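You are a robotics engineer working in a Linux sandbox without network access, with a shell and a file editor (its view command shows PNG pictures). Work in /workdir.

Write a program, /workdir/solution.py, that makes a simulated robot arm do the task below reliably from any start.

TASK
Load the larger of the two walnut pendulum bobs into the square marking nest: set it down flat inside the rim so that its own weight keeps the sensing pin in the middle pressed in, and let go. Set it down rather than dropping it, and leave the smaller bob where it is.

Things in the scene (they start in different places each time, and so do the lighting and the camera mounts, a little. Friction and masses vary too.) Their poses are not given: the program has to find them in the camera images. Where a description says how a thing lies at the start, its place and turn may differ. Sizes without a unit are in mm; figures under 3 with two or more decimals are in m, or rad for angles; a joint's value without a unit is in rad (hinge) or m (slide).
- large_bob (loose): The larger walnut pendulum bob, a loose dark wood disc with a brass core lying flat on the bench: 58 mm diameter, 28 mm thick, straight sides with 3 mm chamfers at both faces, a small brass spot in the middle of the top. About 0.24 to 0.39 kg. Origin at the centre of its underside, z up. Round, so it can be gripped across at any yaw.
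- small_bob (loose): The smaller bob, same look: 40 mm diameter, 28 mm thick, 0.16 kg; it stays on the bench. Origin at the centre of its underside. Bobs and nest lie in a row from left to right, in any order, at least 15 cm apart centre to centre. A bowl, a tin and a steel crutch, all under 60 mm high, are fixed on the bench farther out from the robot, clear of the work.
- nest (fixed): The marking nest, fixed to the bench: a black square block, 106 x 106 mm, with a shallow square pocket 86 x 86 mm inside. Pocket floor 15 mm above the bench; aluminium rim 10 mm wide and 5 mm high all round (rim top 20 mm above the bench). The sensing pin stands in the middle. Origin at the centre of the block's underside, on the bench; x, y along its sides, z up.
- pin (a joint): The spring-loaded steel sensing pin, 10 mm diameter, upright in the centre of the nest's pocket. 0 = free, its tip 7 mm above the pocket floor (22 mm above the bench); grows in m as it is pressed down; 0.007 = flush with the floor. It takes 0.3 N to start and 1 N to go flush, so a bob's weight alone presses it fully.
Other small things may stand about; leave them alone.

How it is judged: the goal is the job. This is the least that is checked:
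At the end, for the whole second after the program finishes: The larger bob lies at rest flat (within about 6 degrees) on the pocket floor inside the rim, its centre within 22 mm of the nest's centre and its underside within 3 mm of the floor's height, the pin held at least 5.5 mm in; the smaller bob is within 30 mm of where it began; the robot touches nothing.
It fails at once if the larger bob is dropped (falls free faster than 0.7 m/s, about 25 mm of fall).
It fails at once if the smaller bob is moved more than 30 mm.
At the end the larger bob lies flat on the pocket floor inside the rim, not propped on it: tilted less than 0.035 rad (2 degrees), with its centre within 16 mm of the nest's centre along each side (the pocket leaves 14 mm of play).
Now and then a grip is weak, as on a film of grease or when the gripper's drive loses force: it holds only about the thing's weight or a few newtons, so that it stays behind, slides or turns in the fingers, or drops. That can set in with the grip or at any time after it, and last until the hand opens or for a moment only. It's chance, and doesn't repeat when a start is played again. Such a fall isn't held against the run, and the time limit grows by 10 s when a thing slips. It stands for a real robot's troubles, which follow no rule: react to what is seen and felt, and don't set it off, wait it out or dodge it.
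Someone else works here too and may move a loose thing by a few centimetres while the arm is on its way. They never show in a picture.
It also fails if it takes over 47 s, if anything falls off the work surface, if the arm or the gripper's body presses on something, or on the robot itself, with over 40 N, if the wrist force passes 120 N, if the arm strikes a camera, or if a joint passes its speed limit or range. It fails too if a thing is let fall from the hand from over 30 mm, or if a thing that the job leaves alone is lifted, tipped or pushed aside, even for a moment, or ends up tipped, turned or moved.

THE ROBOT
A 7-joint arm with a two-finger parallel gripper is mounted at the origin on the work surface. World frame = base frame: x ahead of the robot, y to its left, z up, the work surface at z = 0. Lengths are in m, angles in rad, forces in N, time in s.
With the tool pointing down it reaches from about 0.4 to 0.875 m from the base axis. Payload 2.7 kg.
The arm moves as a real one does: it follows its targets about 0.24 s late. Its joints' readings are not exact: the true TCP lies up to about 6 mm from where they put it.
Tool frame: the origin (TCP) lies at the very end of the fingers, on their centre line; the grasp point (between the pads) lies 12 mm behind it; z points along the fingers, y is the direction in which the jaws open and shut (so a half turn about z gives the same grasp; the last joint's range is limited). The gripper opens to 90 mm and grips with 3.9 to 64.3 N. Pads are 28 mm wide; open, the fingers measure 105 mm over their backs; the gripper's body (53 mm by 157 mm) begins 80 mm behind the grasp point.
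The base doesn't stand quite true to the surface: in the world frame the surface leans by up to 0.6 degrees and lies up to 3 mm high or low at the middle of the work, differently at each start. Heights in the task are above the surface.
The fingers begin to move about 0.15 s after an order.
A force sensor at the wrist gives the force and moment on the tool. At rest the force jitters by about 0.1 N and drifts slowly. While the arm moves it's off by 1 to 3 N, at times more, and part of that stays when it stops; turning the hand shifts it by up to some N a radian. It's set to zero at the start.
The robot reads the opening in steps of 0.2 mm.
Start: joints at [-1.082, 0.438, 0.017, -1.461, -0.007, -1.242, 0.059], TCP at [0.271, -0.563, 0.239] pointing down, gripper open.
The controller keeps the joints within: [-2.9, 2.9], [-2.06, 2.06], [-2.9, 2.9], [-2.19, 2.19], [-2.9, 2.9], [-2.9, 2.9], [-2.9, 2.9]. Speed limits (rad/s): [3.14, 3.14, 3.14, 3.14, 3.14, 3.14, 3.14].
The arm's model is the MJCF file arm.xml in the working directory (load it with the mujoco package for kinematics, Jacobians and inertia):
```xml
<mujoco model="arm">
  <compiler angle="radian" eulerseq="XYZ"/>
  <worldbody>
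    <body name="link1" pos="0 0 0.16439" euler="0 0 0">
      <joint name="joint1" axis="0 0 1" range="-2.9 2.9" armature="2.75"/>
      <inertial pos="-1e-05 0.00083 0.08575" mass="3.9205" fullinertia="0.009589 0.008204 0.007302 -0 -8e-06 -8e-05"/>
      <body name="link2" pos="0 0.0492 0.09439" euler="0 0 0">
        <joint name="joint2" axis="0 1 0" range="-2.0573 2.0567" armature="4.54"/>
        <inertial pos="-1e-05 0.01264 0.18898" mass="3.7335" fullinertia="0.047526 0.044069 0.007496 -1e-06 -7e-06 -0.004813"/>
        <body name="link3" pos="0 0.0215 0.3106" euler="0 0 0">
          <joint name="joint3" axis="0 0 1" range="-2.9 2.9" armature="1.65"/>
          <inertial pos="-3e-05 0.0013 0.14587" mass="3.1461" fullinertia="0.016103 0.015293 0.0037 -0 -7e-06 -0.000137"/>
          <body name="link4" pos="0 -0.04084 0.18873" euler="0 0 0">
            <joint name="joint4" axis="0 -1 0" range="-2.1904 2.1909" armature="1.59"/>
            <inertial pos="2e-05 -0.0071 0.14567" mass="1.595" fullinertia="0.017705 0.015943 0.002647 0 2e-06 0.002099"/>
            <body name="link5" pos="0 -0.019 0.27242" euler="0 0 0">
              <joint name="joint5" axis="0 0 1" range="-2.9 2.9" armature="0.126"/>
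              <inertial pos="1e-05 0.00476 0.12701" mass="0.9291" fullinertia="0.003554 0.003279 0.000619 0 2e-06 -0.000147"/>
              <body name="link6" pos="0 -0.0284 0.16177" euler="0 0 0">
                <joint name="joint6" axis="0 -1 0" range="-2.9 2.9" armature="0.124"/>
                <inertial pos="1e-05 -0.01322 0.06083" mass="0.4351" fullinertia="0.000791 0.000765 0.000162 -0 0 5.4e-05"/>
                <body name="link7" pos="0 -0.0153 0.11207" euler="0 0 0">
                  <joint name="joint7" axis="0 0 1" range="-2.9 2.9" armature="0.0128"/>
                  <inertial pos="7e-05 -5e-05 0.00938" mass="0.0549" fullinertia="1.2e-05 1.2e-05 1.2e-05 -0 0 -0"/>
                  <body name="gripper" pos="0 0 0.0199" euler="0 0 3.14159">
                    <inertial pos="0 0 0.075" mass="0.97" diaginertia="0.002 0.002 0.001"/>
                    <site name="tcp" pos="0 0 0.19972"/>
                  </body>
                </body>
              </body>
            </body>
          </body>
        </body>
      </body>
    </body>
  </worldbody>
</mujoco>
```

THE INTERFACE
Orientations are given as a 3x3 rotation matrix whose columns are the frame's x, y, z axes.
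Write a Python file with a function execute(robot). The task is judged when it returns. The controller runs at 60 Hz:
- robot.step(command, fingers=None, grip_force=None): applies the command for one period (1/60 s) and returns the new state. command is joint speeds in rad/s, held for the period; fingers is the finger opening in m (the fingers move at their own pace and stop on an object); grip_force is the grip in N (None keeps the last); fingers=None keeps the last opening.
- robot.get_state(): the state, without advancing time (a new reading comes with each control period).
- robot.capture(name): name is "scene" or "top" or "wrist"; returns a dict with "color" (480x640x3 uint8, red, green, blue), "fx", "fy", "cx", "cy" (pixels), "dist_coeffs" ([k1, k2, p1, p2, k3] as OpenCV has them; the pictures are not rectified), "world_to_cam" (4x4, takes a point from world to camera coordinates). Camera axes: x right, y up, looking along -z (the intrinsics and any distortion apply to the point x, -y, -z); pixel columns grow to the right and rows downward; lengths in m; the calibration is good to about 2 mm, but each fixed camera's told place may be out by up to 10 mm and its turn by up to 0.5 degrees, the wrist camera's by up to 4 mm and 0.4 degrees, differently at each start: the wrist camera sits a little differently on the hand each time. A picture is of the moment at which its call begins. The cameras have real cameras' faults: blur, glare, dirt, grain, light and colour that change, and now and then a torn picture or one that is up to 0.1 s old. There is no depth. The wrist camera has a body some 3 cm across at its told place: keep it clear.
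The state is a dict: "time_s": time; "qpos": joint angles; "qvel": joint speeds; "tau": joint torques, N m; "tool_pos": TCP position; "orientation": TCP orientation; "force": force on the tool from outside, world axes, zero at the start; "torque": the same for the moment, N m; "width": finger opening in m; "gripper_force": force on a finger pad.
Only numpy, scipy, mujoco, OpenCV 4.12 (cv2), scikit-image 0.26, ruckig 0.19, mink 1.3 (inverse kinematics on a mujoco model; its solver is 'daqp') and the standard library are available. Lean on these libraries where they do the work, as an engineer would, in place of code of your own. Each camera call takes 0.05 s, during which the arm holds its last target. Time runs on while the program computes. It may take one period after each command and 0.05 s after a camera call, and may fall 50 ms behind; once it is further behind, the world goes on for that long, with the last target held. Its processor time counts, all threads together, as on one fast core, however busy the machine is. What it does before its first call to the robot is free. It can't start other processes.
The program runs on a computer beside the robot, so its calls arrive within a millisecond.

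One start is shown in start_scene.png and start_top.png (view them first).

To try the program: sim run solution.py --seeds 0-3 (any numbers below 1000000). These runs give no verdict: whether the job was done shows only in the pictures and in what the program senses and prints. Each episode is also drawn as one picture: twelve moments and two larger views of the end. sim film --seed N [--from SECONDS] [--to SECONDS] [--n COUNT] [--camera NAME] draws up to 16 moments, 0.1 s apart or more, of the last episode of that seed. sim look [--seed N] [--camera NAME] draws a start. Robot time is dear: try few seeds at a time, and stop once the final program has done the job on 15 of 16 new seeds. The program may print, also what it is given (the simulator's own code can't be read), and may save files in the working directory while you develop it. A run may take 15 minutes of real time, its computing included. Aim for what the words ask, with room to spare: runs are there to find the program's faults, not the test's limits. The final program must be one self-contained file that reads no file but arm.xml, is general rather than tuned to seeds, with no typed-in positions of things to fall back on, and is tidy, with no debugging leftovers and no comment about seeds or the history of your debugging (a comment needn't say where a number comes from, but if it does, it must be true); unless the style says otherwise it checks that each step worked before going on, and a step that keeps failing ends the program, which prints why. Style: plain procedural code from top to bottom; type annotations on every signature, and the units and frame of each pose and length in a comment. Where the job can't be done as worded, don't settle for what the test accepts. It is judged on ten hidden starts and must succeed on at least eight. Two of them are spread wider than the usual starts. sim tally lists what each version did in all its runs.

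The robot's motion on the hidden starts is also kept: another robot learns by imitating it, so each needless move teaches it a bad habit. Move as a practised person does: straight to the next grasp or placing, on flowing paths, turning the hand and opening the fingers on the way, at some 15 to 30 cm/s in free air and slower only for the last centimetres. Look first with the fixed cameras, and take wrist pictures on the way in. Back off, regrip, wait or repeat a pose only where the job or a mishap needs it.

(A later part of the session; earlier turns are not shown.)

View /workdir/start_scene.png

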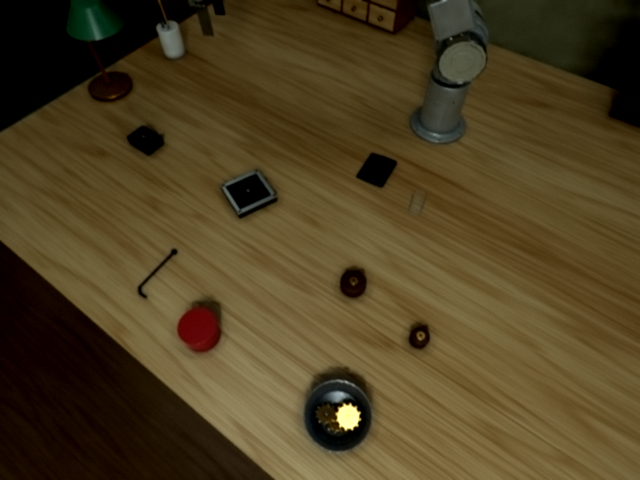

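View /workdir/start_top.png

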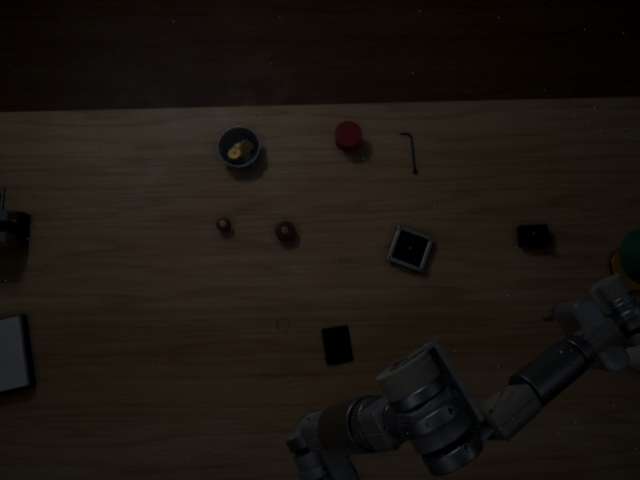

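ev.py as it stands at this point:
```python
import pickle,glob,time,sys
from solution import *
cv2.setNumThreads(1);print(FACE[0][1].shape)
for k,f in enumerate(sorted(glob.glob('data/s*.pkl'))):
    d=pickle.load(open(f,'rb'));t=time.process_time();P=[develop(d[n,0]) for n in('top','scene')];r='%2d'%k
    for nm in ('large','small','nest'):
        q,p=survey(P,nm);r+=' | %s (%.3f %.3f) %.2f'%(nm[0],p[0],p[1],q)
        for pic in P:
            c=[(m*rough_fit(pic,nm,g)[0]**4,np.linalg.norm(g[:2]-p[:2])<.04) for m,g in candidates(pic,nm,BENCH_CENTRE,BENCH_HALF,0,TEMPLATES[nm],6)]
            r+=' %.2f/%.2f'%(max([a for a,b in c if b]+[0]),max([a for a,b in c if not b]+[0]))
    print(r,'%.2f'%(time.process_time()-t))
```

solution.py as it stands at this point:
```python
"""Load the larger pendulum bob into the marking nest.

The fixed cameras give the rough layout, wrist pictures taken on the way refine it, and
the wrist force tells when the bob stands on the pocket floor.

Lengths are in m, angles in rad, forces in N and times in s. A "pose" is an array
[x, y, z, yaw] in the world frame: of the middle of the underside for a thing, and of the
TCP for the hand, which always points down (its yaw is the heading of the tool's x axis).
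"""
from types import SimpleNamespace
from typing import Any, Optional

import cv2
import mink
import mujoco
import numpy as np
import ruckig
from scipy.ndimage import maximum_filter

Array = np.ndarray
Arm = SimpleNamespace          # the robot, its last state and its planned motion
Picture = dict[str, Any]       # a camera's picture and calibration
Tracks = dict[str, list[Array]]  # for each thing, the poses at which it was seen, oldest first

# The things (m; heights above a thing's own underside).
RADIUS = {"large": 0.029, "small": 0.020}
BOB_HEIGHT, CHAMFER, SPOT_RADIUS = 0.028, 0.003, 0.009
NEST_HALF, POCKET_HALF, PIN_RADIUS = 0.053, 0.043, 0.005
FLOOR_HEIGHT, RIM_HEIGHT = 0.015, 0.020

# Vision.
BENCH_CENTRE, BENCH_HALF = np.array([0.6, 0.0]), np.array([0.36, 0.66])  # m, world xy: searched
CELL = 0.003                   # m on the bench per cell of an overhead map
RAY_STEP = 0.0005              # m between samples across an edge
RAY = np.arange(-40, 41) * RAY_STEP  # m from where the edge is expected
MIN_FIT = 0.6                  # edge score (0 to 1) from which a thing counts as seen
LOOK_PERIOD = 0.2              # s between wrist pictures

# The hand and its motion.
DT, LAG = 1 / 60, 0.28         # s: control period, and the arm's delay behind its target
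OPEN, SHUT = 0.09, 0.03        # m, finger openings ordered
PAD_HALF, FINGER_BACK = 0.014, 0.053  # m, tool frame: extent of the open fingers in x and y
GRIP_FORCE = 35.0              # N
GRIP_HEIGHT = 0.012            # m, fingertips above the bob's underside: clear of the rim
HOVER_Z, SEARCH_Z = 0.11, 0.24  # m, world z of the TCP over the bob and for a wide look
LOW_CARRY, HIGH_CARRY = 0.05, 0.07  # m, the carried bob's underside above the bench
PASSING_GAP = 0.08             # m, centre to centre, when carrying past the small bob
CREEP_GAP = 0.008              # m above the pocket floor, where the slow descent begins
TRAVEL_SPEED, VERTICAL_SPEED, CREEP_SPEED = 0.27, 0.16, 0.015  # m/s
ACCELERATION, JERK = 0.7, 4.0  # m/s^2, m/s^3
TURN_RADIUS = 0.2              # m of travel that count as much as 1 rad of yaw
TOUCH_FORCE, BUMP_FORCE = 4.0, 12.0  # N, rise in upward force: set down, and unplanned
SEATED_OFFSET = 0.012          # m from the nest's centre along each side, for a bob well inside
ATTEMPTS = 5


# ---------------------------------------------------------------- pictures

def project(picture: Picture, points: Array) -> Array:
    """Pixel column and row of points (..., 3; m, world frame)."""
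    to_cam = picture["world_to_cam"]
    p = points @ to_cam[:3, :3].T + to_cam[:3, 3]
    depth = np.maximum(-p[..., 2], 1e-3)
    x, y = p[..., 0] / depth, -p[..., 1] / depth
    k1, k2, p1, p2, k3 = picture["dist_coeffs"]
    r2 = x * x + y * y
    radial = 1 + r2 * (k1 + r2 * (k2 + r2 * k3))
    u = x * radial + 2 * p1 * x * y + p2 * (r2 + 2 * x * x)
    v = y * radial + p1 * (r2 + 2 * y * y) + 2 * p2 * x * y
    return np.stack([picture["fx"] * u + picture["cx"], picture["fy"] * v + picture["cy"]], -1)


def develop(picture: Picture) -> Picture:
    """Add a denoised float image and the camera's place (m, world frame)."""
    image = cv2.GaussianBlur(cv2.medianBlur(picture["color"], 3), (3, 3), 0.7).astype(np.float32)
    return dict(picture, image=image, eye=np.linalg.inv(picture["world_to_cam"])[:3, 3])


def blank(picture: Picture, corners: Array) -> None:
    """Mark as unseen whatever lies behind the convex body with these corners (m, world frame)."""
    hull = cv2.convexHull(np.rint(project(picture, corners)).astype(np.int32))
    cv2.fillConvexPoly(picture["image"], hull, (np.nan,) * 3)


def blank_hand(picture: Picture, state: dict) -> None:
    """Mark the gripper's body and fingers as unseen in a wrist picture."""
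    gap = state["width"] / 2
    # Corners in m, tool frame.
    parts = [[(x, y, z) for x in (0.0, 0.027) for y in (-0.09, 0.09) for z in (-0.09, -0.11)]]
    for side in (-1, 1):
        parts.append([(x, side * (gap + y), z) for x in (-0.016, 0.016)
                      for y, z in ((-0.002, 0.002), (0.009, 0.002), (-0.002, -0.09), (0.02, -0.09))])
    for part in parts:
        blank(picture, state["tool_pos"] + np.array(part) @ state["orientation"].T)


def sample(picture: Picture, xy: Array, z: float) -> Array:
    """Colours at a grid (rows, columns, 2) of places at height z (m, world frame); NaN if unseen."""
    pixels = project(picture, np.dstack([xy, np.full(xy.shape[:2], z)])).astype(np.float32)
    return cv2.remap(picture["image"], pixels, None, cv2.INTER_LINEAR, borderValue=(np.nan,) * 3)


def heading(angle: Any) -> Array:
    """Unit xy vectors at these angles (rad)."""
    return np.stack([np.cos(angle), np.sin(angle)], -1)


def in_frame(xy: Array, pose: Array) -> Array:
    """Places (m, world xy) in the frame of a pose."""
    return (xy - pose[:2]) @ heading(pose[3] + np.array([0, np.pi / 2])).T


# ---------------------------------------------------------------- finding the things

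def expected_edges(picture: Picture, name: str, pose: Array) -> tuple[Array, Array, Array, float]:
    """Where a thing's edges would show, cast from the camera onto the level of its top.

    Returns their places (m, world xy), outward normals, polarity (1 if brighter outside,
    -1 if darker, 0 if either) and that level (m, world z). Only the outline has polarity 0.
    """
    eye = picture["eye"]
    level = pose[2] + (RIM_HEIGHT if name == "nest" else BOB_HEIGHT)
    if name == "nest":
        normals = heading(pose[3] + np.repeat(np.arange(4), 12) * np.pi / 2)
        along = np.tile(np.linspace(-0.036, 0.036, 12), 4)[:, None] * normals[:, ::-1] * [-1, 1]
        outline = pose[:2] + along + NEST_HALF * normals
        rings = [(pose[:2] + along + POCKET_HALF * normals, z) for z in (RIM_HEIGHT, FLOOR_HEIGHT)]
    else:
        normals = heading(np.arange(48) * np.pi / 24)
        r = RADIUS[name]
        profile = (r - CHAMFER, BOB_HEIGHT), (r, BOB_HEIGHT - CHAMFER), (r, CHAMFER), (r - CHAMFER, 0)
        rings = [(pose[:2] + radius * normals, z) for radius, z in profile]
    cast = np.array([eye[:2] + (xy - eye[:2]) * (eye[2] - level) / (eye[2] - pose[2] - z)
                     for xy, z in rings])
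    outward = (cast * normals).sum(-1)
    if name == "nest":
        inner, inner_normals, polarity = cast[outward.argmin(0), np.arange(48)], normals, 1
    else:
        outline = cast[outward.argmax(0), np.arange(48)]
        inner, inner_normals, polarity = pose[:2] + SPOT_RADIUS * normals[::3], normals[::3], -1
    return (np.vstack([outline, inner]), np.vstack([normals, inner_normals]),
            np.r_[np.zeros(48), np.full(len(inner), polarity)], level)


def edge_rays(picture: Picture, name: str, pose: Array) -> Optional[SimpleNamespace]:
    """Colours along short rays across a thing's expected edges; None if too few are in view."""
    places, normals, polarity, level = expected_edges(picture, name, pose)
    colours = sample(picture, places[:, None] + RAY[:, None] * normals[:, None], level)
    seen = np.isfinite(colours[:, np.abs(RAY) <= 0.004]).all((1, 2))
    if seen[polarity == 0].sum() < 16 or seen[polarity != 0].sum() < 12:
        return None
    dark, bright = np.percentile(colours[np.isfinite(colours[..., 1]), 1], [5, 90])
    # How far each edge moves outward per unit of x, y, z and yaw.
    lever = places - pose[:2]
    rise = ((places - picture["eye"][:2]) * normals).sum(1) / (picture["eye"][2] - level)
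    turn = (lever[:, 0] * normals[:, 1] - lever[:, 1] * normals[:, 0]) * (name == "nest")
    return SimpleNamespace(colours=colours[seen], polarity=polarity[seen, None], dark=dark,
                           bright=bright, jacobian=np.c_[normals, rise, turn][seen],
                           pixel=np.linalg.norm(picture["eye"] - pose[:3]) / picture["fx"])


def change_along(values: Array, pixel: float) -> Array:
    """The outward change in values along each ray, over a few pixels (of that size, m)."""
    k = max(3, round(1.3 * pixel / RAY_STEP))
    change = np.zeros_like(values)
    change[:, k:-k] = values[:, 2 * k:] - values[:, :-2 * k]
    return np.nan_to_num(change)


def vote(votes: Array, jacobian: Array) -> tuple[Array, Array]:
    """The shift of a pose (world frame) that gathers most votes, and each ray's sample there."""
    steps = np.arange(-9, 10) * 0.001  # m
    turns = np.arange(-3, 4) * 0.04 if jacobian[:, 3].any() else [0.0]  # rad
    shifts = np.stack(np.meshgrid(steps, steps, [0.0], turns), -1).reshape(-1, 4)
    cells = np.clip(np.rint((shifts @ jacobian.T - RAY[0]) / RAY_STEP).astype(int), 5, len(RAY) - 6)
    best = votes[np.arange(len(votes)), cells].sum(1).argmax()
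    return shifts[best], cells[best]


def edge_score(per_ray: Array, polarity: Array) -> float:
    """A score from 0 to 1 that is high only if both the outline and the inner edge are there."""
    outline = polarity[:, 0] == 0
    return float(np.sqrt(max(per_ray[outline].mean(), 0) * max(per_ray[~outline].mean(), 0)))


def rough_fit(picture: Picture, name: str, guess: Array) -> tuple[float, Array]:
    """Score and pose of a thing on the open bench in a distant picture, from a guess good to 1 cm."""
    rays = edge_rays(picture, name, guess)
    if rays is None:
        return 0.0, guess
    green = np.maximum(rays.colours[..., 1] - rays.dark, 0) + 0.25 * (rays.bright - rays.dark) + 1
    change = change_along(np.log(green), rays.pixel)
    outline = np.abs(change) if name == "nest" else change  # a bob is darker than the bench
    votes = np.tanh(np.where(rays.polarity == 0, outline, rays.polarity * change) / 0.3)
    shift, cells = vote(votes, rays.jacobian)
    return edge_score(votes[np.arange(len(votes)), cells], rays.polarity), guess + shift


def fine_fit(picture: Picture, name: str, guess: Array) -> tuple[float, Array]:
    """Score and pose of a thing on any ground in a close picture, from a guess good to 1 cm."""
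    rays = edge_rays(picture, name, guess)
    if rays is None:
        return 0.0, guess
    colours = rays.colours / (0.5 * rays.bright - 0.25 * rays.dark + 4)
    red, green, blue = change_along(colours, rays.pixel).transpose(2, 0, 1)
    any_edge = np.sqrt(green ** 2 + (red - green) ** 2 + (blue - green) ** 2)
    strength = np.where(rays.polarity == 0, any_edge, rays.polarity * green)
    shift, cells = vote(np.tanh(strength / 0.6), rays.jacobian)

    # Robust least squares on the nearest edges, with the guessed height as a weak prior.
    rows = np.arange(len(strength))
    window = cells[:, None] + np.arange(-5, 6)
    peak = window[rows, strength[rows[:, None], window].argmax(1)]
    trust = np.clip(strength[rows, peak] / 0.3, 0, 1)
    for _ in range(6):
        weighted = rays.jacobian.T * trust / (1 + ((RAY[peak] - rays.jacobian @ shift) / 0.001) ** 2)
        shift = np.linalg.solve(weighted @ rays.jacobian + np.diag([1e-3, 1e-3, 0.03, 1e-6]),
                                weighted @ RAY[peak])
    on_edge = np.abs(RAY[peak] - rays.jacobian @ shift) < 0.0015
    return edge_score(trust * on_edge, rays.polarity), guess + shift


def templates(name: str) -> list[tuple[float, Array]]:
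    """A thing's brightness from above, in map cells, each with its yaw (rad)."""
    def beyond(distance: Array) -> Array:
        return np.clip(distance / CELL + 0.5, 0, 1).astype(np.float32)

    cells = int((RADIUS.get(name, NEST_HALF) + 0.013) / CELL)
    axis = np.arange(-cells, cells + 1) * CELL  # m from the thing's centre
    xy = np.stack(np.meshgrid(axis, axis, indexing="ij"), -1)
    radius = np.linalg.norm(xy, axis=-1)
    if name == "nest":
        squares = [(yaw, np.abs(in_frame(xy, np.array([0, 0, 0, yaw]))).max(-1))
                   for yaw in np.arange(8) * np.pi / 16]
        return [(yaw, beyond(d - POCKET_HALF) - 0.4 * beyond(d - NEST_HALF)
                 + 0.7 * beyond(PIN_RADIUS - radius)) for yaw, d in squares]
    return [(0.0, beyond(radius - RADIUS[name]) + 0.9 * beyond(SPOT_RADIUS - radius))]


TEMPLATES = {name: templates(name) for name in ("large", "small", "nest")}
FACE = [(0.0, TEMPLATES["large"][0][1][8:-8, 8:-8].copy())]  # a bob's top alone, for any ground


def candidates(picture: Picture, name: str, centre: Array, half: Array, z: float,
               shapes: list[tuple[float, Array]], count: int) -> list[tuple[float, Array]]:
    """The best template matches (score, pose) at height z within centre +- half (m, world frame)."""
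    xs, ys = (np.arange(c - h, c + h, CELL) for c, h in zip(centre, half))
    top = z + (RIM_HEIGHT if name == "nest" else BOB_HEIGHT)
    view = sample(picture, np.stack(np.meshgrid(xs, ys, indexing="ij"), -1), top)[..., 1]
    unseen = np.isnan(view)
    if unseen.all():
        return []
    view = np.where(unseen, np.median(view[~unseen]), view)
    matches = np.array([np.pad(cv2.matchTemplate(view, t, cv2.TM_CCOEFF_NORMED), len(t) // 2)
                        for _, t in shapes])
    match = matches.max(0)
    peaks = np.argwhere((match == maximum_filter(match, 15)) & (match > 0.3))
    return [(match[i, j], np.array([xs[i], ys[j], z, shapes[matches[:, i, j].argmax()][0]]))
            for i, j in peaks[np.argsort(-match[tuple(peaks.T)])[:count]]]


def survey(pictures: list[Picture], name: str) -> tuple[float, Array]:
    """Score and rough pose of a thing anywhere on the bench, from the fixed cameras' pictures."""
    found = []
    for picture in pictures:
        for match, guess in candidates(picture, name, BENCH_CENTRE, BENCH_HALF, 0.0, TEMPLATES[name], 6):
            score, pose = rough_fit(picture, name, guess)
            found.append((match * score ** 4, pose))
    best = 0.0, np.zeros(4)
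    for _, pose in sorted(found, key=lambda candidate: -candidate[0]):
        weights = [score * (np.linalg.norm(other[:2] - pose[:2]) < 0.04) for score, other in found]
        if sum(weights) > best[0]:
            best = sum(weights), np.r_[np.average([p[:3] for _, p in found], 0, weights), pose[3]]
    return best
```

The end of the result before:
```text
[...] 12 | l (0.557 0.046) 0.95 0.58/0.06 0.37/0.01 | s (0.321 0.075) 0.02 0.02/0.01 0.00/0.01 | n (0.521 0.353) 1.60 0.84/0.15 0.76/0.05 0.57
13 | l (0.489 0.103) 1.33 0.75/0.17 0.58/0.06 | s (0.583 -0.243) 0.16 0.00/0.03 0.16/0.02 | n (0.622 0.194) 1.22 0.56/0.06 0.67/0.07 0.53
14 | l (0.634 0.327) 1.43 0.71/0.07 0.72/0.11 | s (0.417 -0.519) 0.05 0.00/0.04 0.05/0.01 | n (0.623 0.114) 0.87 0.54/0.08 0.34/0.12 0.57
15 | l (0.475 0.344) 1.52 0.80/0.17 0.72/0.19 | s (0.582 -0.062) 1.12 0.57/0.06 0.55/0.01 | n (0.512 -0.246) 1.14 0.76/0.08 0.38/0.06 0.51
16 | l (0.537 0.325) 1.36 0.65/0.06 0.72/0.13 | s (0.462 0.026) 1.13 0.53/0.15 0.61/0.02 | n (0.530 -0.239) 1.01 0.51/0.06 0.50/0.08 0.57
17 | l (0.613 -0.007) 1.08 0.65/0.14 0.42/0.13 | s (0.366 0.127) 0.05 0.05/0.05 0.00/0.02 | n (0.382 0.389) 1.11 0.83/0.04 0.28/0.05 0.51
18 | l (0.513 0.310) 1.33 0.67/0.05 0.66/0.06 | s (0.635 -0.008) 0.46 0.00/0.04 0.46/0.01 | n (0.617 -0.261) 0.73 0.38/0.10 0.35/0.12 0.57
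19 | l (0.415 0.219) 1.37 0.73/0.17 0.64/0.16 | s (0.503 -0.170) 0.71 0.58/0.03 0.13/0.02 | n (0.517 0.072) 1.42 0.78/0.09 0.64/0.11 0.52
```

```bash
cd /workdir; cat > dbg.py <<'E'
import pickle,glob,time,sys,cProfile,pstats
from solution import *
cv2.setNumThreads(1)
fs=sorted(glob.glob('data/s*.pkl'));rows=[]
for k,c in ((12,(.48,-.2)),(13,(.58,-.24)),(14,(.6,-.275)),(17,(.55,-.23)),(18,(.62,0))):
    d=pickle.load(open(fs[k],'rb'));P=[develop(d[n,0]) for n in('top','scene')];r=[]
    for pic in P:
        print(k,[('%.2f'%m,g[:2].round(3),'%.2f'%rough_fit(pic,'small',g)[0]) for m,g in candidates(pic,'small',BENCH_CENTRE,BENCH_HALF,0,TEMPLATES['small'],30) if np.linalg.norm(g[:2]-c)<.05],[ '%.2f'%m for m,g in candidates(pic,'small',BENCH_CENTRE,BENCH_HALF,0,TEMPLATES['small'],6)])
        u=np.arange(-.07,.07,.0005);r.append(sample(pic,np.stack(np.meshgrid(u+c[0],u+c[1],indexing='ij'),-1),.028))
    rows.append(np.vstack(r))
cv2.imwrite('m.png',np.hstack(rows)[...,::-1])
cProfile.run("for n in ('large','small','nest'): survey(P,n)",'pr');pstats.Stats('pr').sort_stats('tottime').print_stats(8)
E
python dbg.py
```

View /workdir/m.png

```text
12 [('0.63', array([ 0.471, -0.192]), '0.00')] ['0.63', '0.53', '0.52', '0.52', '0.51', '0.51']
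12 [('0.59', array([ 0.507, -0.198]), '0.00')] ['0.59', '0.52', '0.51', '0.50', '0.50', '0.49']
13 [('0.62', array([ 0.573, -0.234]), '0.00')] ['0.62', '0.50', '0.49', '0.49', '0.49', '0.48']
13 [('0.65', array([ 0.588, -0.234]), '0.71')] ['0.65', '0.53', '0.53', '0.52', '0.51', '0.50']
14 [('0.67', array([ 0.588, -0.273]), '0.00')] ['0.67', '0.47', '0.47', '0.46', '0.45', '0.45']
14 [('0.64', array([ 0.624, -0.264]), '0.35')] ['0.64', '0.52', '0.50', '0.49', '0.49', '0.48']
17 [('0.65', array([ 0.534, -0.24 ]), '0.00')] ['0.65', '0.56', '0.54', '0.54', '0.53', '0.52']
17 [('0.61', array([ 0.576, -0.216]), '0.37')] ['0.61', '0.56', '0.53', '0.52', '0.51', '0.51']
18 [('0.62', array([0.606, 0.   ]), '0.00')] ['0.62', '0.53', '0.52', '0.51', '0.51', '0.50']
18 [('0.57', array([ 0.639, -0.006]), '0.95')] ['0.57', '0.49', '0.47', '0.47', '0.47', '0.46']
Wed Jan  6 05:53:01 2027    pr

         20586 function calls in 0.099 seconds

   Ordered by: internal time
   List reduced from 212 to 8 due to restriction <8>

   ncalls  tottime  percall  cumtime  percall filename:lineno(function)
       20    0.016    0.001    0.016    0.001 {matchTemplate}
       42    0.014    0.000    0.015    0.000 /workdir/solution.py:59(project)
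       36    0.011    0.000    0.018    0.001 /workdir/solution.py:170(vote)
       42    0.008    0.000    0.008    0.000 {remap}
       36    0.005    0.000    0.023    0.001 /workdir/solution.py:145(edge_rays)
       12    0.005    0.000    0.005    0.000 {built-in method scipy.ndimage._nd_image.min_or_max_filter1d}
       42    0.003    0.000    0.003    0.000 {method 'partition' of 'numpy.ndarray' objects}


[ WARN:0@0.377] global loadsave.cpp:1063 imwrite_ Unsupported depth image for selected encoder is fallbacked to CV_8U.
```

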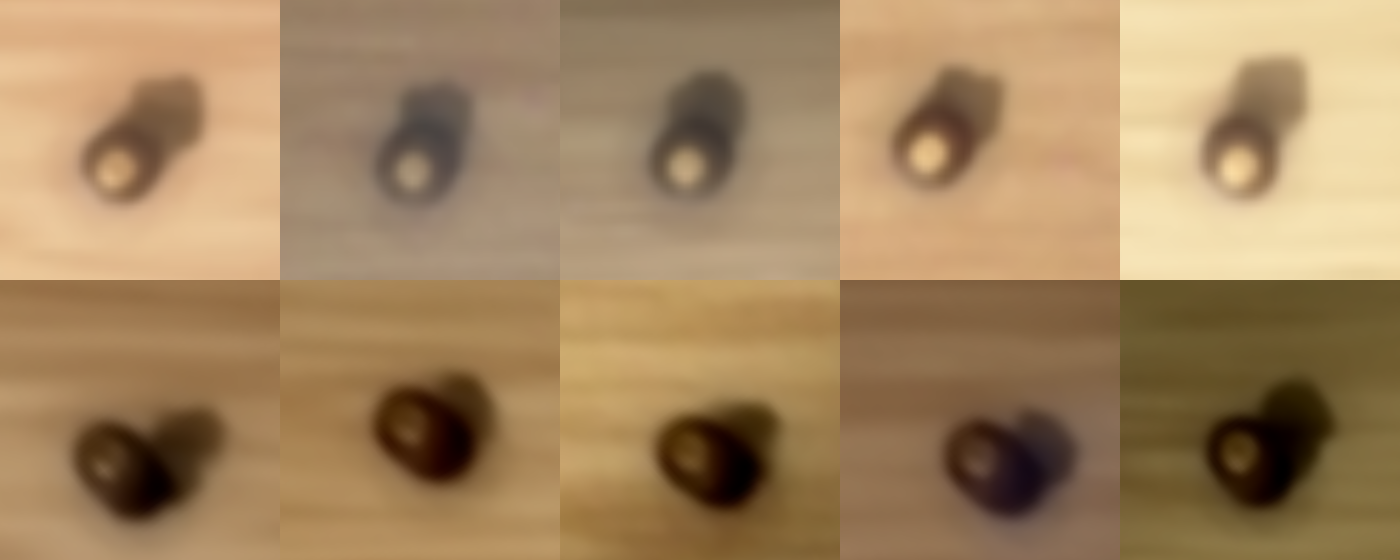

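```bash
cd /workdir; python - <<'E'
s=open('solution.py').read()
s=s.replace('''        inner, inner_normals, polarity = cast[outward.argmin(0), np.arange(48)], normals, 1
''','''        inner, polarity = cast[outward.argmin(0), np.arange(48)], 1
''').replace('''        inner, inner_normals, polarity = pose[:2] + SPOT_RADIUS * normals[::3], normals[::3], -1
    return (np.vstack([outline, inner]), np.vstack([normals, inner_normals]),
            np.r_[np.zeros(48), np.full(len(inner), polarity)], level)''','''        inner, polarity = pose[:2] + SPOT_RADIUS * normals, -1
    return np.vstack([outline, inner]), np.vstack([normals, normals]), np.repeat([0, polarity], 48), level''')
s=s.replace("np.arange(-9, 10) * 0.001  # m","np.arange(-9, 10) * 0.0015  # m").replace("seen[polarity != 0].sum() < 12","seen[polarity != 0].sum() < 16")
s+='''

def support_height(xy: Array, nest: Array) -> float:
    """Height (m above the bench) of the large bob's underside if it lies at xy (m, world frame)."""
    offset = np.abs(in_frame(xy, nest)).max()
    if offset < POCKET_HALF - RADIUS["large"]:
        return FLOOR_HEIGHT
    return float(np.interp(offset, [NEST_HALF, NEST_HALF + RADIUS["large"]], [RIM_HEIGHT, 0.0]))


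def estimate(track: list[Array]) -> Array:
    """A thing's pose: the median of its last three sightings, which outvotes a stale or torn picture."""
    return np.median(track[-3:], axis=0) if len(track) > 2 else track[-1].copy()


def steady(track: list[Array]) -> bool:
    """Whether the last two close sightings agree with the estimate. The first entry is only a guess."""
    return len(track) > 2 and all(np.linalg.norm((pose - estimate(track))[:2]) < 0.005
                                  for pose in track[-2:])


def sight(picture: Picture, name: str, tracks: Tracks, reach: float) -> bool:
    """Look for a thing in a wrist picture, within reach (m) of its estimate, and note it if seen."""
    def fit_at(pose: Array) -> tuple[float, Array]:
        z = support_height(pose[:2], estimate(tracks["nest"])) if name == "large" else 0.0
        return fine_fit(picture, name, np.r_[pose[:2], z, pose[3]])

    expected = estimate(tracks[name])
    margin = reach * picture["fx"] / picture["eye"][2]  # pixels
    size = np.array(picture["image"].shape[1::-1])
    if (np.abs(project(picture, expected[:3]) - size / 2) > size / 2 + margin).any():
        return False
    score, pose = fit_at(expected)
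    if score < GOOD_FIT and reach > 0:
        half = np.full(2, reach + RADIUS["large"])
        guesses = candidates(picture, name, expected[:2], half, expected[2], FACE, 3)
        score, pose = max([(score, pose)] + [fit_at(guess) for _, guess in guesses], key=lambda f: f[0])
    if score >= MIN_FIT:
        tracks[name].append(pose)
    return score >= MIN_FIT


# ---------------------------------------------------------------- moving
# The hand's target is its origin plus the sum of smooth strokes. Strokes that overlap in
# time round the corners, and a correction is one more stroke laid over the others.

def connect(robot: Any) -> Arm:
    """Set up the kinematics, with the hand's target at rest where the hand is."""
    model = mujoco.MjModel.from_xml_path("arm.xml")
    state = robot.get_state()
    posture = mink.PostureTask(model, cost=[0, 0, 0.05, 0, 0.02, 0, 0])  # keeps the elbow up
    posture.set_target(state["qpos"])
    x_axis = state["orientation"][:, 0]
    pose = np.r_[state["tool_pos"], np.arctan2(x_axis[1], x_axis[0])]
    return Arm(robot=robot, state=state, joints=state["qpos"].copy(), origin=pose, goal=pose.copy(),
               strokes=[], fingers=OPEN, looked=-np.inf, lift_forces=[],
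               ik=mink.Configuration(model, state["qpos"]), limits=[mink.ConfigurationLimit(model)],
               tasks=[mink.FrameTask("tcp", "site", position_cost=1.0, orientation_cost=0.5), posture])


def now(arm: Arm) -> float:
    """The time (s) of the latest state."""
    return arm.state["time_s"]


def target(arm: Arm, time: float) -> tuple[Array, Array]:
    """The hand's target pose and its rate of change (world frame) at a time (s)."""
    pose, velocity = arm.origin.copy(), np.zeros(4)
    for start, profile, delta in arm.strokes:
        (done,), (rate,), _ = profile.at_time(min(max(time - start, 0.0), profile.duration))
        pose += done * delta
        velocity += rate * delta * (time >= start)
    return pose, velocity


def plan(delta: Array, speed: float) -> ruckig.Trajectory:
    """Jerk-limited progress from 0 to 1 along a change of pose (world frame), at up to speed (m/s)."""
    length = max(np.linalg.norm(delta[:3]), abs(delta[3]) * TURN_RADIUS, 1e-4)
    request = ruckig.InputParameter(1)
    request.target_position = [1.0]
    request.max_velocity = [speed / length]
    request.max_acceleration = [ACCELERATION / length]
    request.max_jerk = [JERK / length]
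    profile = ruckig.Trajectory(1)
    ruckig.Ruckig(1).calculate(request, profile)
    return profile


def stroke(arm: Arm, delta: Array, speed: float, start: float = 0.0) -> float:
    """Add a change of pose (world frame) that begins now or at a later start. Returns its end (s)."""
    start, profile = max(start, now(arm)), plan(delta, speed)
    arm.strokes.append((start, profile, delta))
    arm.goal = arm.goal + delta
    return start + profile.duration


def stroke_to_height(arm: Arm, z: float, speed: float, start: float = 0.0) -> float:
    """Add a vertical stroke that brings the TCP's goal to z (m, world frame). Returns its end (s)."""
    return stroke(arm, np.array([0, 0, z - arm.goal[2], 0]), speed, start)


def halt(arm: Arm) -> None:
    """Give up the planned strokes and brake to rest."""
    arm.origin, velocity = target(arm, now(arm))
    braking = 0.02 + np.linalg.norm(velocity[:3]) / (2 * ACCELERATION)  # s
    request = ruckig.InputParameter(1)
    request.control_interface = ruckig.ControlInterface.Velocity
    request.current_velocity = [1.0]
    request.max_acceleration = [1 / braking]
    request.max_jerk = [4 / braking ** 2]
    profile = ruckig.Trajectory(1)
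    ruckig.Ruckig(1).calculate(request, profile)
    arm.strokes = [(now(arm), profile, velocity)]
    arm.goal = target(arm, np.inf)[0]


def tick(arm: Arm) -> None:
    """Follow the target for one control period."""
    pose, _ = target(arm, now(arm) + DT)
    c, s = heading(pose[3])
    rotation = mink.SO3.from_matrix(np.array([[c, s, 0], [s, -c, 0], [0, 0, -1.0]]))
    arm.tasks[0].set_target(mink.SE3.from_rotation_and_translation(rotation, pose[:3]))
    arm.ik.integrate_inplace(mink.solve_ik(arm.ik, arm.tasks, DT, "daqp", 1e-6, limits=arm.limits), DT)
    speeds = (arm.ik.q - arm.joints) / DT
    speeds /= max(1.0, np.abs(speeds).max() / JOINT_SPEED)
    arm.joints += speeds * DT
    arm.state = arm.robot.step(speeds, fingers=arm.fingers, grip_force=GRIP_FORCE)
    arm.lift_forces.append(arm.state["force"][2])


def run_until(arm: Arm, time: float) -> None:
    """Follow the target until a time (s)."""
    while now(arm) < time:
        tick(arm)


def push_back(arm: Arm) -> float:
    """How much the upward force on the tool (N) has risen over its level of a moment ago."""
    return float(np.mean(arm.lift_forces[-2:]) - np.median(arm.lift_forces[-30:]))


def stop_at_contact(arm: Arm) -> None:
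    """Stop, and take back the distance by which the target has run on below the hand."""
    halt(arm)
    stroke_to_height(arm, arm.state["tool_pos"][2] - 0.001, VERTICAL_SPEED)


def look(arm: Arm, camera: str) -> Picture:
    """Take a picture; in a wrist picture the hand is blanked out."""
    state = arm.robot.get_state()
    picture = develop(arm.robot.capture(camera))
    picture["tcp"] = state["tool_pos"]
    if camera == "wrist":
        blank_hand(picture, state)
    arm.state = arm.robot.get_state()
    arm.looked = now(arm)
    return picture


def look_due(arm: Arm, xy: Array) -> bool:
    """Whether it is time for a wrist picture of a place (m, world frame) that is coming into view."""
    near = np.linalg.norm(arm.state["tool_pos"][:2] - xy) < 0.17
    return near and now(arm) > arm.looked + LOOK_PERIOD


# ---------------------------------------------------------------- the steps of the job

def grasp_pose(tracks: Tracks, yaw: float) -> Array:
    """The hand's pose for gripping the large bob, turned from yaw (rad) only to clear its neighbours."""
    bob, small, nest = (estimate(tracks[name]) for name in ("large", "small", "nest"))
    rest = support_height(bob[:2], nest)
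    z = (bob[2] + rest) / 2 + GRIP_HEIGHT  # the seen and the nominal height are about equally sure
    offset = in_frame(bob[:2], nest)
    if rest > 0 and np.abs(offset).max() > POCKET_HALF - RADIUS["large"]:
        # It may be propped on the rim: grip from above the rim, the jaws shutting along that side.
        across = nest[3] + np.abs(offset).argmax() * np.pi / 2
        yaw += (across - yaw + np.pi / 2) % np.pi - np.pi / 2
        return np.r_[bob[:2], nest[2] / 2 + RIM_HEIGHT + 0.006, yaw]
    fingers = np.array([(x, y) for x in (-PAD_HALF, 0, PAD_HALF) for y in (-FINGER_BACK, FINGER_BACK)])
    options = []
    for turn in sorted(np.arange(-6, 7) * np.pi / 12, key=abs):
        xy = bob[:2] + fingers @ heading(yaw + turn + np.array([0, np.pi / 2]))
        room = np.linalg.norm(xy - small[:2], axis=1).min() - RADIUS["small"]
        if rest == 0:
            room = min(room, np.abs(in_frame(xy, nest)).max(1).min() - NEST_HALF)
        options.append((min(room, 0.015), yaw + turn))
    return np.r_[bob[:2], z, max(options, key=lambda option: option[0])[1]]


def seated(tracks: Tracks) -> bool:
    """Whether the large bob is seen well inside the rim, where it can only lie flat on the pin."""
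    offset = in_frame(estimate(tracks["large"])[:2], estimate(tracks["nest"]))
    return steady(tracks["large"]) and np.abs(offset).max() < SEATED_OFFSET


def reach(arm: Arm, tracks: Tracks, yaw: float) -> Optional[str]:
    """Bring the open fingers round the large bob, steering by wrist pictures. Returns what went wrong.

    Stays above it if it turns out to be seated in the nest already.
    """
    tracks["large"] = [estimate(tracks["large"])]
    grasp = grasp_pose(tracks, yaw)
    clear = 0.0
    if arm.goal[2] < HOVER_Z - 0.01:
        clear = stroke_to_height(arm, HOVER_Z, VERTICAL_SPEED) - 0.4
    arrival = stroke(arm, np.r_[grasp[:2], HOVER_Z, grasp[3]] - arm.goal, TRAVEL_SPEED, clear)
    deadline, bottom = arrival + 2.0, np.inf
    while now(arm) < bottom:
        tick(arm)
        if bottom < np.inf and push_back(arm) > BUMP_FORCE:
            stop_at_contact(arm)
            return "the fingers met something on the way down"
        if bottom == np.inf and now(arm) > deadline:
            return "the wrist camera did not find the large bob"
        if not look_due(arm, grasp[:2]) or arm.state["tool_pos"][2] < grasp[2] + BOB_HEIGHT:
            continue
        picture = look(arm, "wrist")
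        for name, distance in (("nest", 0.0), ("large", 0.08), ("small", 0.0)):
            sight(picture, name, tracks, distance)
        if seated(tracks):
            halt(arm)
            return None
        grasp = grasp_pose(tracks, arm.goal[3])
        change = (grasp - arm.goal) * [1, 1, bottom < np.inf, 1]
        size = max(np.linalg.norm(change[:3]), abs(change[3]) * FINGER_BACK)  # m at the fingers
        if bottom < np.inf and size > 0.012:
            halt(arm)
            return "the large bob moved"
        if size > 0.002:
            end = stroke(arm, change, TRAVEL_SPEED)
            arrival = max(arrival, end)
        if bottom == np.inf and steady(tracks["large"]) and now(arm) > arrival - 0.9:
            bottom = stroke_to_height(arm, grasp[2], VERTICAL_SPEED, arrival - 0.7)
    return None


def holding(arm: Arm) -> bool:
    """Whether the fingers stand as far apart as the large bob is wide."""
    return abs(arm.state["width"] - 2 * RADIUS["large"]) < 0.004


def grip(arm: Arm) -> Optional[str]:
    """Shut the fingers on the large bob. Returns what went wrong."""
    arm.fingers = SHUT
    deadline = now(arm) + 1.2
    while now(arm) < deadline and arm.state["width"] > 2 * RADIUS["small"]:
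        tick(arm)
        if holding(arm) and arm.state["gripper_force"] > GRIP_FORCE / 2:
            return None
    return "the grip was weak" if holding(arm) else "the fingers did not shut on the large bob"


def plan_carry(arm: Arm, tracks: Tracks, below: float) -> tuple[float, float]:
    """Plan the lift and the way to the nest, for a bob whose underside is that far below the TCP (m).

    Returns the times (s) at which the hand starts across and arrives.
    """
    start, end = arm.goal[:2], estimate(tracks["nest"])[:2]
    way = np.r_[end - start, 0, 0]
    direction = np.arctan2(way[1], way[0])
    ahead, left = in_frame(estimate(tracks["small"])[:2], np.r_[start, 0, direction])
    in_the_way = 0 < ahead < np.linalg.norm(way) and abs(left) < PASSING_GAP
    leave = now(arm) + 0.3
    stroke_to_height(arm, below + (HIGH_CARRY if in_the_way else LOW_CARRY), VERTICAL_SPEED)
    arrival = stroke(arm, way, TRAVEL_SPEED, leave)
    if in_the_way:  # bow round the small bob, so that a slip can't drop the load on it
        bow = np.r_[heading(direction + np.pi / 2), 0, 0] * (left - np.copysign(PASSING_GAP, left))
        passing = leave + (arrival - leave) * ahead / np.linalg.norm(way)
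        duration = plan(bow, BOW_SPEED).duration
        stroke(arm, bow, BOW_SPEED, max(leave, passing - duration))
        arrival = max(arrival, stroke(arm, -bow, BOW_SPEED, max(passing, leave + duration) - 0.1))
    return leave, arrival


def look_past_load(arm: Arm, tracks: Tracks, below: float, holds: list[Array]) -> None:
    """Sight the held bob (added to holds as a pose relative to the TCP, world axes) and the nest."""
    picture = look(arm, "wrist")
    tcp = np.r_[picture["tcp"], 0.0]
    score, bob = fine_fit(picture, "large", tcp - [0, 0, below, 0])
    if score >= MIN_FIT:
        holds.append(bob - tcp)
    bob = tcp + estimate(holds)
    ring = bob[:2] + (RADIUS["large"] + 0.003) * heading(np.arange(16) * np.pi / 8)
    blank(picture, np.vstack([np.c_[ring, np.full(16, bob[2] + z)] for z in (0, BOB_HEIGHT)]))
    sight(picture, "nest", tracks, 0.0)


def carry(arm: Arm, tracks: Tracks) -> Optional[str]:
    """Take the gripped bob to the nest and lower it until it stands there. Returns what went wrong."""
    bench = (estimate(tracks["large"])[2]
             - support_height(estimate(tracks["large"])[:2], estimate(tracks["nest"]))) / 2  # m, world z
    below = GRIP_HEIGHT  # m, the bob's underside below the TCP
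    floor = bench + FLOOR_HEIGHT + below  # m, world z of the TCP with the bob on the pocket floor
    tracks["nest"] = [estimate(tracks["nest"])]
    holds = [np.array([0, 0, -below, 0])]
    _, arrival = plan_carry(arm, tracks, bench + below)
    deadline, creep, bottom = arrival + 2.0, np.inf, np.inf
    while now(arm) < bottom + LAG:
        tick(arm)
        tcp = arm.state["tool_pos"]
        tracks["large"] = [np.r_[tcp[:2], bench + support_height(tcp[:2], estimate(tracks["nest"])), 0]]
        if not holding(arm):
            halt(arm)
            return "the large bob slipped from the fingers"
        if now(arm) > creep - 0.3 and push_back(arm) > (TOUCH_FORCE if now(arm) > creep + LAG
                                                        else 2 * TOUCH_FORCE):
            stop_at_contact(arm)
            return None
        if bottom == np.inf and now(arm) > deadline:
            deadline = -np.inf
        if now(arm) < creep - 0.1 and look_due(arm, estimate(tracks["nest"])[:2]):
            look_past_load(arm, tracks, below, holds)
            change = (estimate(tracks["nest"]) - estimate(holds) - arm.goal) * [1, 1, 0, 0]
            if len(tracks["nest"]) > 1 and np.linalg.norm(change) > 0.002:
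                arrival = max(arrival, stroke(arm, change, TRAVEL_SPEED))
        if bottom == np.inf and now(arm) > arrival - 0.5 and (steady(tracks["nest"]) or now(arm) > deadline):
            creep = stroke_to_height(arm, floor + CREEP_GAP, VERTICAL_SPEED) - 0.15
            bottom = stroke_to_height(arm, floor - 0.015, CREEP_SPEED, creep)
    return "the large bob met no floor in the nest"


def let_go(arm: Arm) -> Optional[str]:
    """Open the fingers until they are clear of the bob. Returns what went wrong."""
    arm.fingers = OPEN
    deadline = now(arm) + 1.5
    while now(arm) < deadline:
        tick(arm)
        if arm.state["width"] > 2 * RADIUS["large"] + 0.004:
            return None
    return "the fingers did not open"


def withdraw(arm: Arm, tracks: Tracks) -> Optional[str]:
    """Rise from the nest, checking on the way that the bob is seated. Returns what went wrong."""
    tracks["large"] = [estimate(tracks["large"])]
    start, end = now(arm), stroke_to_height(arm, HOVER_Z, VERTICAL_SPEED) + LAG
    while now(arm) < end or (now(arm) < end + 0.8 and not steady(tracks["large"])):
        tick(arm)
        if now(arm) > start + 2 * LAG and look_due(arm, arm.goal[:2]):
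            picture = look(arm, "wrist")
            sight(picture, "nest", tracks, 0.0)
            sight(picture, "large", tracks, 0.04)
    return None if seated(tracks) else "the large bob was not seen seated in the pocket"


def look_around(arm: Arm, tracks: Tracks) -> None:
    """Rise and search the whole bench for the large bob with every camera."""
    run_until(arm, stroke_to_height(arm, SEARCH_Z, TRAVEL_SPEED) + LAG)
    if sight(look(arm, "wrist"), "large", tracks, 0.25):
        tracks["large"] = tracks["large"][-1:]
        return
    score, pose = survey([look(arm, "top"), look(arm, "scene")], "large")
    if score > MIN_SURVEY:
        tracks["large"] = [pose]


def find_layout(arm: Arm) -> Optional[Tracks]:
    """Find the bobs and the nest with the fixed cameras."""
    for _ in range(ATTEMPTS):
        pictures = [look(arm, "top"), look(arm, "scene")]
        found = {name: survey(pictures, name) for name in TEMPLATES}
        if min(found["large"][0], found["nest"][0]) > MIN_SURVEY:
            return {name: [pose] for name, (_, pose) in found.items()}
    return None


def execute(robot: Any) -> None:
    """Do the job, starting over from the bob's new place after a mishap."""
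    cv2.setNumThreads(1)
    arm = connect(robot)
    tracks = find_layout(arm)
    if tracks is None:
        print("Stopped: the fixed cameras do not show the large bob and the nest.")
        return
    tick(arm)
    middle = tracks["large"][0] + tracks["nest"][0]
    yaw = np.arctan2(middle[1], middle[0])  # rad: the wrist camera on the side away from the base

    for _ in range(ATTEMPTS):
        trouble = reach(arm, tracks, yaw)
        if not trouble and not seated(tracks):
            trouble = grip(arm) or carry(arm, tracks) or let_go(arm) or withdraw(arm, tracks)
        if not trouble:
            print(f"Done at {now(arm):.1f} s: the large bob lies in the nest.")
            return
        print(f"At {now(arm):.1f} s {trouble}.")
        if let_go(arm):
            break
        if trouble == NOT_FOUND:
            look_around(arm, tracks)
        yaw = arm.goal[3]
    print(f"Stopped: {trouble}, and trying again did not help.")
'''
s=s.replace('return "the wrist camera did not find the large bob"','return NOT_FOUND')
s=s.replace('ATTEMPTS = 5\n','ATTEMPTS = 5\nNOT_FOUND = "the wrist camera did not find the large bob"\n')
s=s.replace("MIN_FIT = 0.6                  # edge score (0 to 1) from which a thing counts as seen","MIN_FIT, GOOD_FIT = 0.62, 0.8   # wrist edge scores (0 to 1): seen, and no need to search further\nMIN_SURVEY = 0.3               # summed score of the fixed cameras from which a thing counts as seen")
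s=s.replace("TRAVEL_SPEED, VERTICAL_SPEED, CREEP_SPEED = 0.27, 0.16, 0.015  # m/s","TRAVEL_SPEED, VERTICAL_SPEED, BOW_SPEED, CREEP_SPEED = 0.27, 0.16, 0.13, 0.015  # m/s\nJOINT_SPEED = 2.5              # rad/s, the most that is ordered")
s=s.replace('''        if bottom == np.inf and now(arm) > deadline:
            deadline = -np.inf
''','')
open('solution.py','w').write(s)
E
python ev.py | cut -c1-150
cat > dev.py <<'E'
import sys,os,time,pickle; sys.path.insert(0,'/workdir')
import numpy as np, solution as S
class W:
    def __init__(s,r): s.r=r;s.log=[];s.pics=[]
    def get_state(s): return s.r.get_state()
    def step(s,c,**k):
        st=s.r.step(c,**k);s.log.append((st,np.array(c)));return st
    def capture(s,n):
        st=s.r.get_state();p=s.r.capture(n);s.pics.append((st,p,n));return p
def execute(robot):
    w=W(robot);ev=[];T={}
    def wrap(n):
        f=getattr(S,n)
        def g(arm,*a):
            r=f(arm,*a);ev.append('%s %.2f'%(n,S.now(arm)))
            if a and isinstance(a[0],dict):T['t']=a[0]
            if n in('grip','carry'):ev[-1]+=' z%.1f'%(arm.state['tool_pos'][2]*1e3)
            return r
        setattr(S,n,g)
    for n in('reach','grip','carry','let_go','withdraw','look_around'):wrap(n)
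    sg=S.sight;sl=[]
    def sight(p,n,tr,re):
        r=sg(p,n,tr,re);sl.append((w.pics[-1][0]['time_s'],n,tr[n][-1].copy() if r else None));return r
    S.sight=sight
    try: S.execute(w)
    finally:
        t=T.get('t');print(' | '.join(ev))
        if t:print('offset',(S.in_frame(S.estimate(t['large'])[:2],S.estimate(t['nest']))*1e3).round(1),'dz %.1f'%(1e3*(S.estimate(t['large'])-S.estimate(t['nest']))[2]),'missed',[(round(a,1),n[0]) for a,n,p in sl if p is None and n=='large'], 'maxgap %.3f'%np.diff([l[0]['time_s'] for l in w.log]).max())
        f='data/d%d_%d.pkl'%(time.time()*1000,os.getpid());pickle.dump((w.log,w.pics,sl),open(f,'wb'));print(f)
E
sim run dev.py --seeds 1-4
```

```text
(13, 13)
 0 | l (0.561 -0.048) 1.48 0.76/0.13 0.72/0.14 | s (0.565 -0.288) 1.13 0.63/0.44 0.50/0.04 | n (0.551 0.248) 1.55 0.70/0.05 0.85/0.06 0.50
 1 | l (0.550 0.121) 1.35 0.79/0.07 0.56/0.19 | s (0.555 -0.211) 0.52 0.52/0.11 0.00/0.03 | n (0.534 -0.057) 0.53 0.21/0.07 0.32/0.12 0.64
 2 | l (0.550 0.110) 1.34 0.69/0.03 0.65/0.05 | s (0.454 -0.253) 0.83 0.54/0.30 0.29/0.06 | n (0.584 -0.079) 0.80 0.36/0.08 0.44/0.13 0.63
 3 | l (0.491 0.121) 1.48 0.75/0.14 0.73/0.11 | s (0.496 0.273) 1.37 0.68/0.27 0.70/0.03 | n (0.591 -0.226) 0.69 0.27/0.06 0.42/0.16 0.59
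 4 | l (0.574 -0.291) 0.74 0.43/0.03 0.32/0.05 | s (0.448 -0.028) 1.13 0.57/0.29 0.56/0.11 | n (0.542 0.254) 1.07 0.55/0.08 0.51/0.08 0.64
 5 | l (0.583 0.092) 1.19 0.53/0.07 0.67/0.17 | s (0.569 0.291) 1.06 0.45/0.36 0.61/0.05 | n (0.547 -0.147) 0.98 0.58/0.05 0.40/0.05 0.60
 6 | l (0.506 -0.288) 1.25 0.72/0.02 0.53/0.08 | s (0.602 0.043) 1.14 0.50/0.09 0.64/0.02 | n (0.559 0.220) 1.28 0.65/0.04 0.63/0.03 0.63
 7 | l (0.506 -0.023) 1.04 0.67/0.10 0.37/0.09 | s (0.529 -0.226) 1.07 0.51/0.30 0.57/0.02 | n (0.510 0.295) 1.45 0.66/0.05 0.79/0.19 0.59
 8 | l (0.573 0.117) 1.22 0.50/0.06 0.72/0.17 | s (0.582 -0.258) 0.71 0.55/0.06 0.16/0.00 | n (0.497 0.316) 0.95 0.42/0.04 0.53/0.12 0.64
 9 | l (0.418 0.156) 1.44 0.75/0.08 0.69/0.08 | s (0.625 -0.030) 1.25 0.60/0.00 0.65/0.02 | n (0.422 -0.236) 1.04 0.53/0.08 0.51/0.04 0.60
10 | l (0.595 0.206) 1.47 0.73/0.05 0.74/0.07 | s (0.488 0.017) 1.01 0.65/0.21 0.36/0.04 | n (0.569 -0.269) 0.72 0.34/0.06 0.38/0.05 0.63
11 | l (0.485 -0.115) 1.32 0.63/0.14 0.69/0.09 | s (0.582 -0.295) 1.23 0.66/0.09 0.58/0.03 | n (0.471 0.272) 1.21 0.61/0.07 0.59/0.15 0.61
12 | l (0.557 0.046) 0.99 0.60/0.07 0.39/0.02 | s (0.322 0.076) 0.02 0.02/0.01 0.01/0.01 | n (0.521 0.352) 1.60 0.84/0.15 0.76/0.05 0.64
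13 | l (0.489 0.102) 1.34 0.75/0.17 0.59/0.06 | s (0.584 -0.243) 0.17 0.00/0.03 0.17/0.02 | n (0.621 0.195) 1.21 0.55/0.06 0.66/0.10 0.60
14 | l (0.634 0.328) 1.44 0.71/0.08 0.73/0.15 | s (0.620 -0.276) 0.07 0.00/0.04 0.07/0.06 | n (0.624 0.115) 0.87 0.54/0.09 0.34/0.12 0.61
15 | l (0.475 0.343) 1.54 0.80/0.17 0.73/0.22 | s (0.583 -0.061) 1.13 0.57/0.07 0.56/0.01 | n (0.512 -0.246) 1.14 0.75/0.09 0.38/0.06 0.58
16 | l (0.537 0.325) 1.37 0.65/0.07 0.72/0.14 | s (0.462 0.026) 1.16 0.53/0.15 0.62/0.02 | n (0.530 -0.239) 1.01 0.51/0.08 0.50/0.08 0.64
17 | l (0.614 -0.007) 1.12 0.66/0.15 0.46/0.14 | s (0.572 -0.228) 0.05 0.00/0.05 0.05/0.02 | n (0.382 0.389) 1.11 0.83/0.05 0.28/0.06 0.59
18 | l (0.513 0.309) 1.34 0.68/0.06 0.66/0.08 | s (0.636 -0.009) 0.47 0.00/0.05 0.47/0.01 | n (0.617 -0.261) 0.73 0.38/0.13 0.35/0.12 0.63
19 | l (0.416 0.218) 1.39 0.73/0.18 0.65/0.15 | s (0.504 -0.169) 0.71 0.58/0.03 0.14/0.02 | n (0.517 0.072) 1.41 0.78/0.09 0.63/0.12 0.59
seed 1: ran (10.3 s, 0.13 s of it while the program computed)
  peaks (forces smoothed over 0.04 s; joint_speed as a share of its limit): {'wrist_N': 19.77, 'joint_speed': 0.18}
  printed:
    Done at 9.0 s: the large bob lies in the nest.
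    reach 4.28 | grip 4.75 z9.0 | carry 7.53 z24.4 | let_go 7.77 | withdraw 9.00
    offset [0.7 0.2] dz 12.6 missed [] maxgap 0.067
    data/d1799214909274_11332.pkl
seed 2: ran (11.0 s, 0.13 s of it while the program computed)
  peaks (forces smoothed over 0.04 s; joint_speed as a share of its limit): {'wrist_N': 11.41, 'joint_speed': 0.2}; upsets: ['large_bob was moved 19 mm at 2.9 s']
  printed:
    Done at 9.7 s: the large bob lies in the nest.
    reach 4.48 | grip 4.95 z9.6 | carry 8.22 z22.1 | let_go 8.45 | withdraw 9.70
    offset [ 2.6 -2.8] dz 13.8 missed [] maxgap 0.067
    data/d1799214908874_11329.pkl
seed 3: ran (10.4 s, 0.13 s of it while the program computed)
  peaks (forces smoothed over 0.04 s; joint_speed as a share of its limit): {'wrist_N': 15.49, 'joint_speed': 0.18}; upsets: ['large_bob was moved 25 mm at 2.6 s']
  printed:
    Done at 9.1 s: the large bob lies in the nest.
    reach 4.52 | grip 4.98 z10.2 | carry 7.63 z25.0 | let_go 7.87 | withdraw 9.10
    offset [ 3.  -0.1] dz 12.0 missed [(2.9, 'l')] maxgap 0.067
    data/d1799214908749_11331.pkl
seed 4: ran (10.37 s, 0.13 s of it while the program computed)
  peaks (forces smoothed over 0.04 s; joint_speed as a share of its limit): {'wrist_N': 17.14, 'joint_speed': 0.17}
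  printed:
    Done at 9.1 s: the large bob lies in the nest.
    reach 4.23 | grip 4.70 z8.7 | carry 7.60 z24.4 | let_go 7.83 | withdraw 9.07
    offset [ 0.6 -1.4] dz 14.3 missed [] maxgap 0.067
    data/d1799214908444_11330.pkl
seed 1 drawn, picture: /workdir/pics/film_27_1.png
seed 2 drawn, picture: /workdir/pics/film_27_2.png
seed 3 drawn, picture: /workdir/pics/film_27_3.png
seed 4 drawn, picture: /workdir/pics/film_27_4.png
4 run
```

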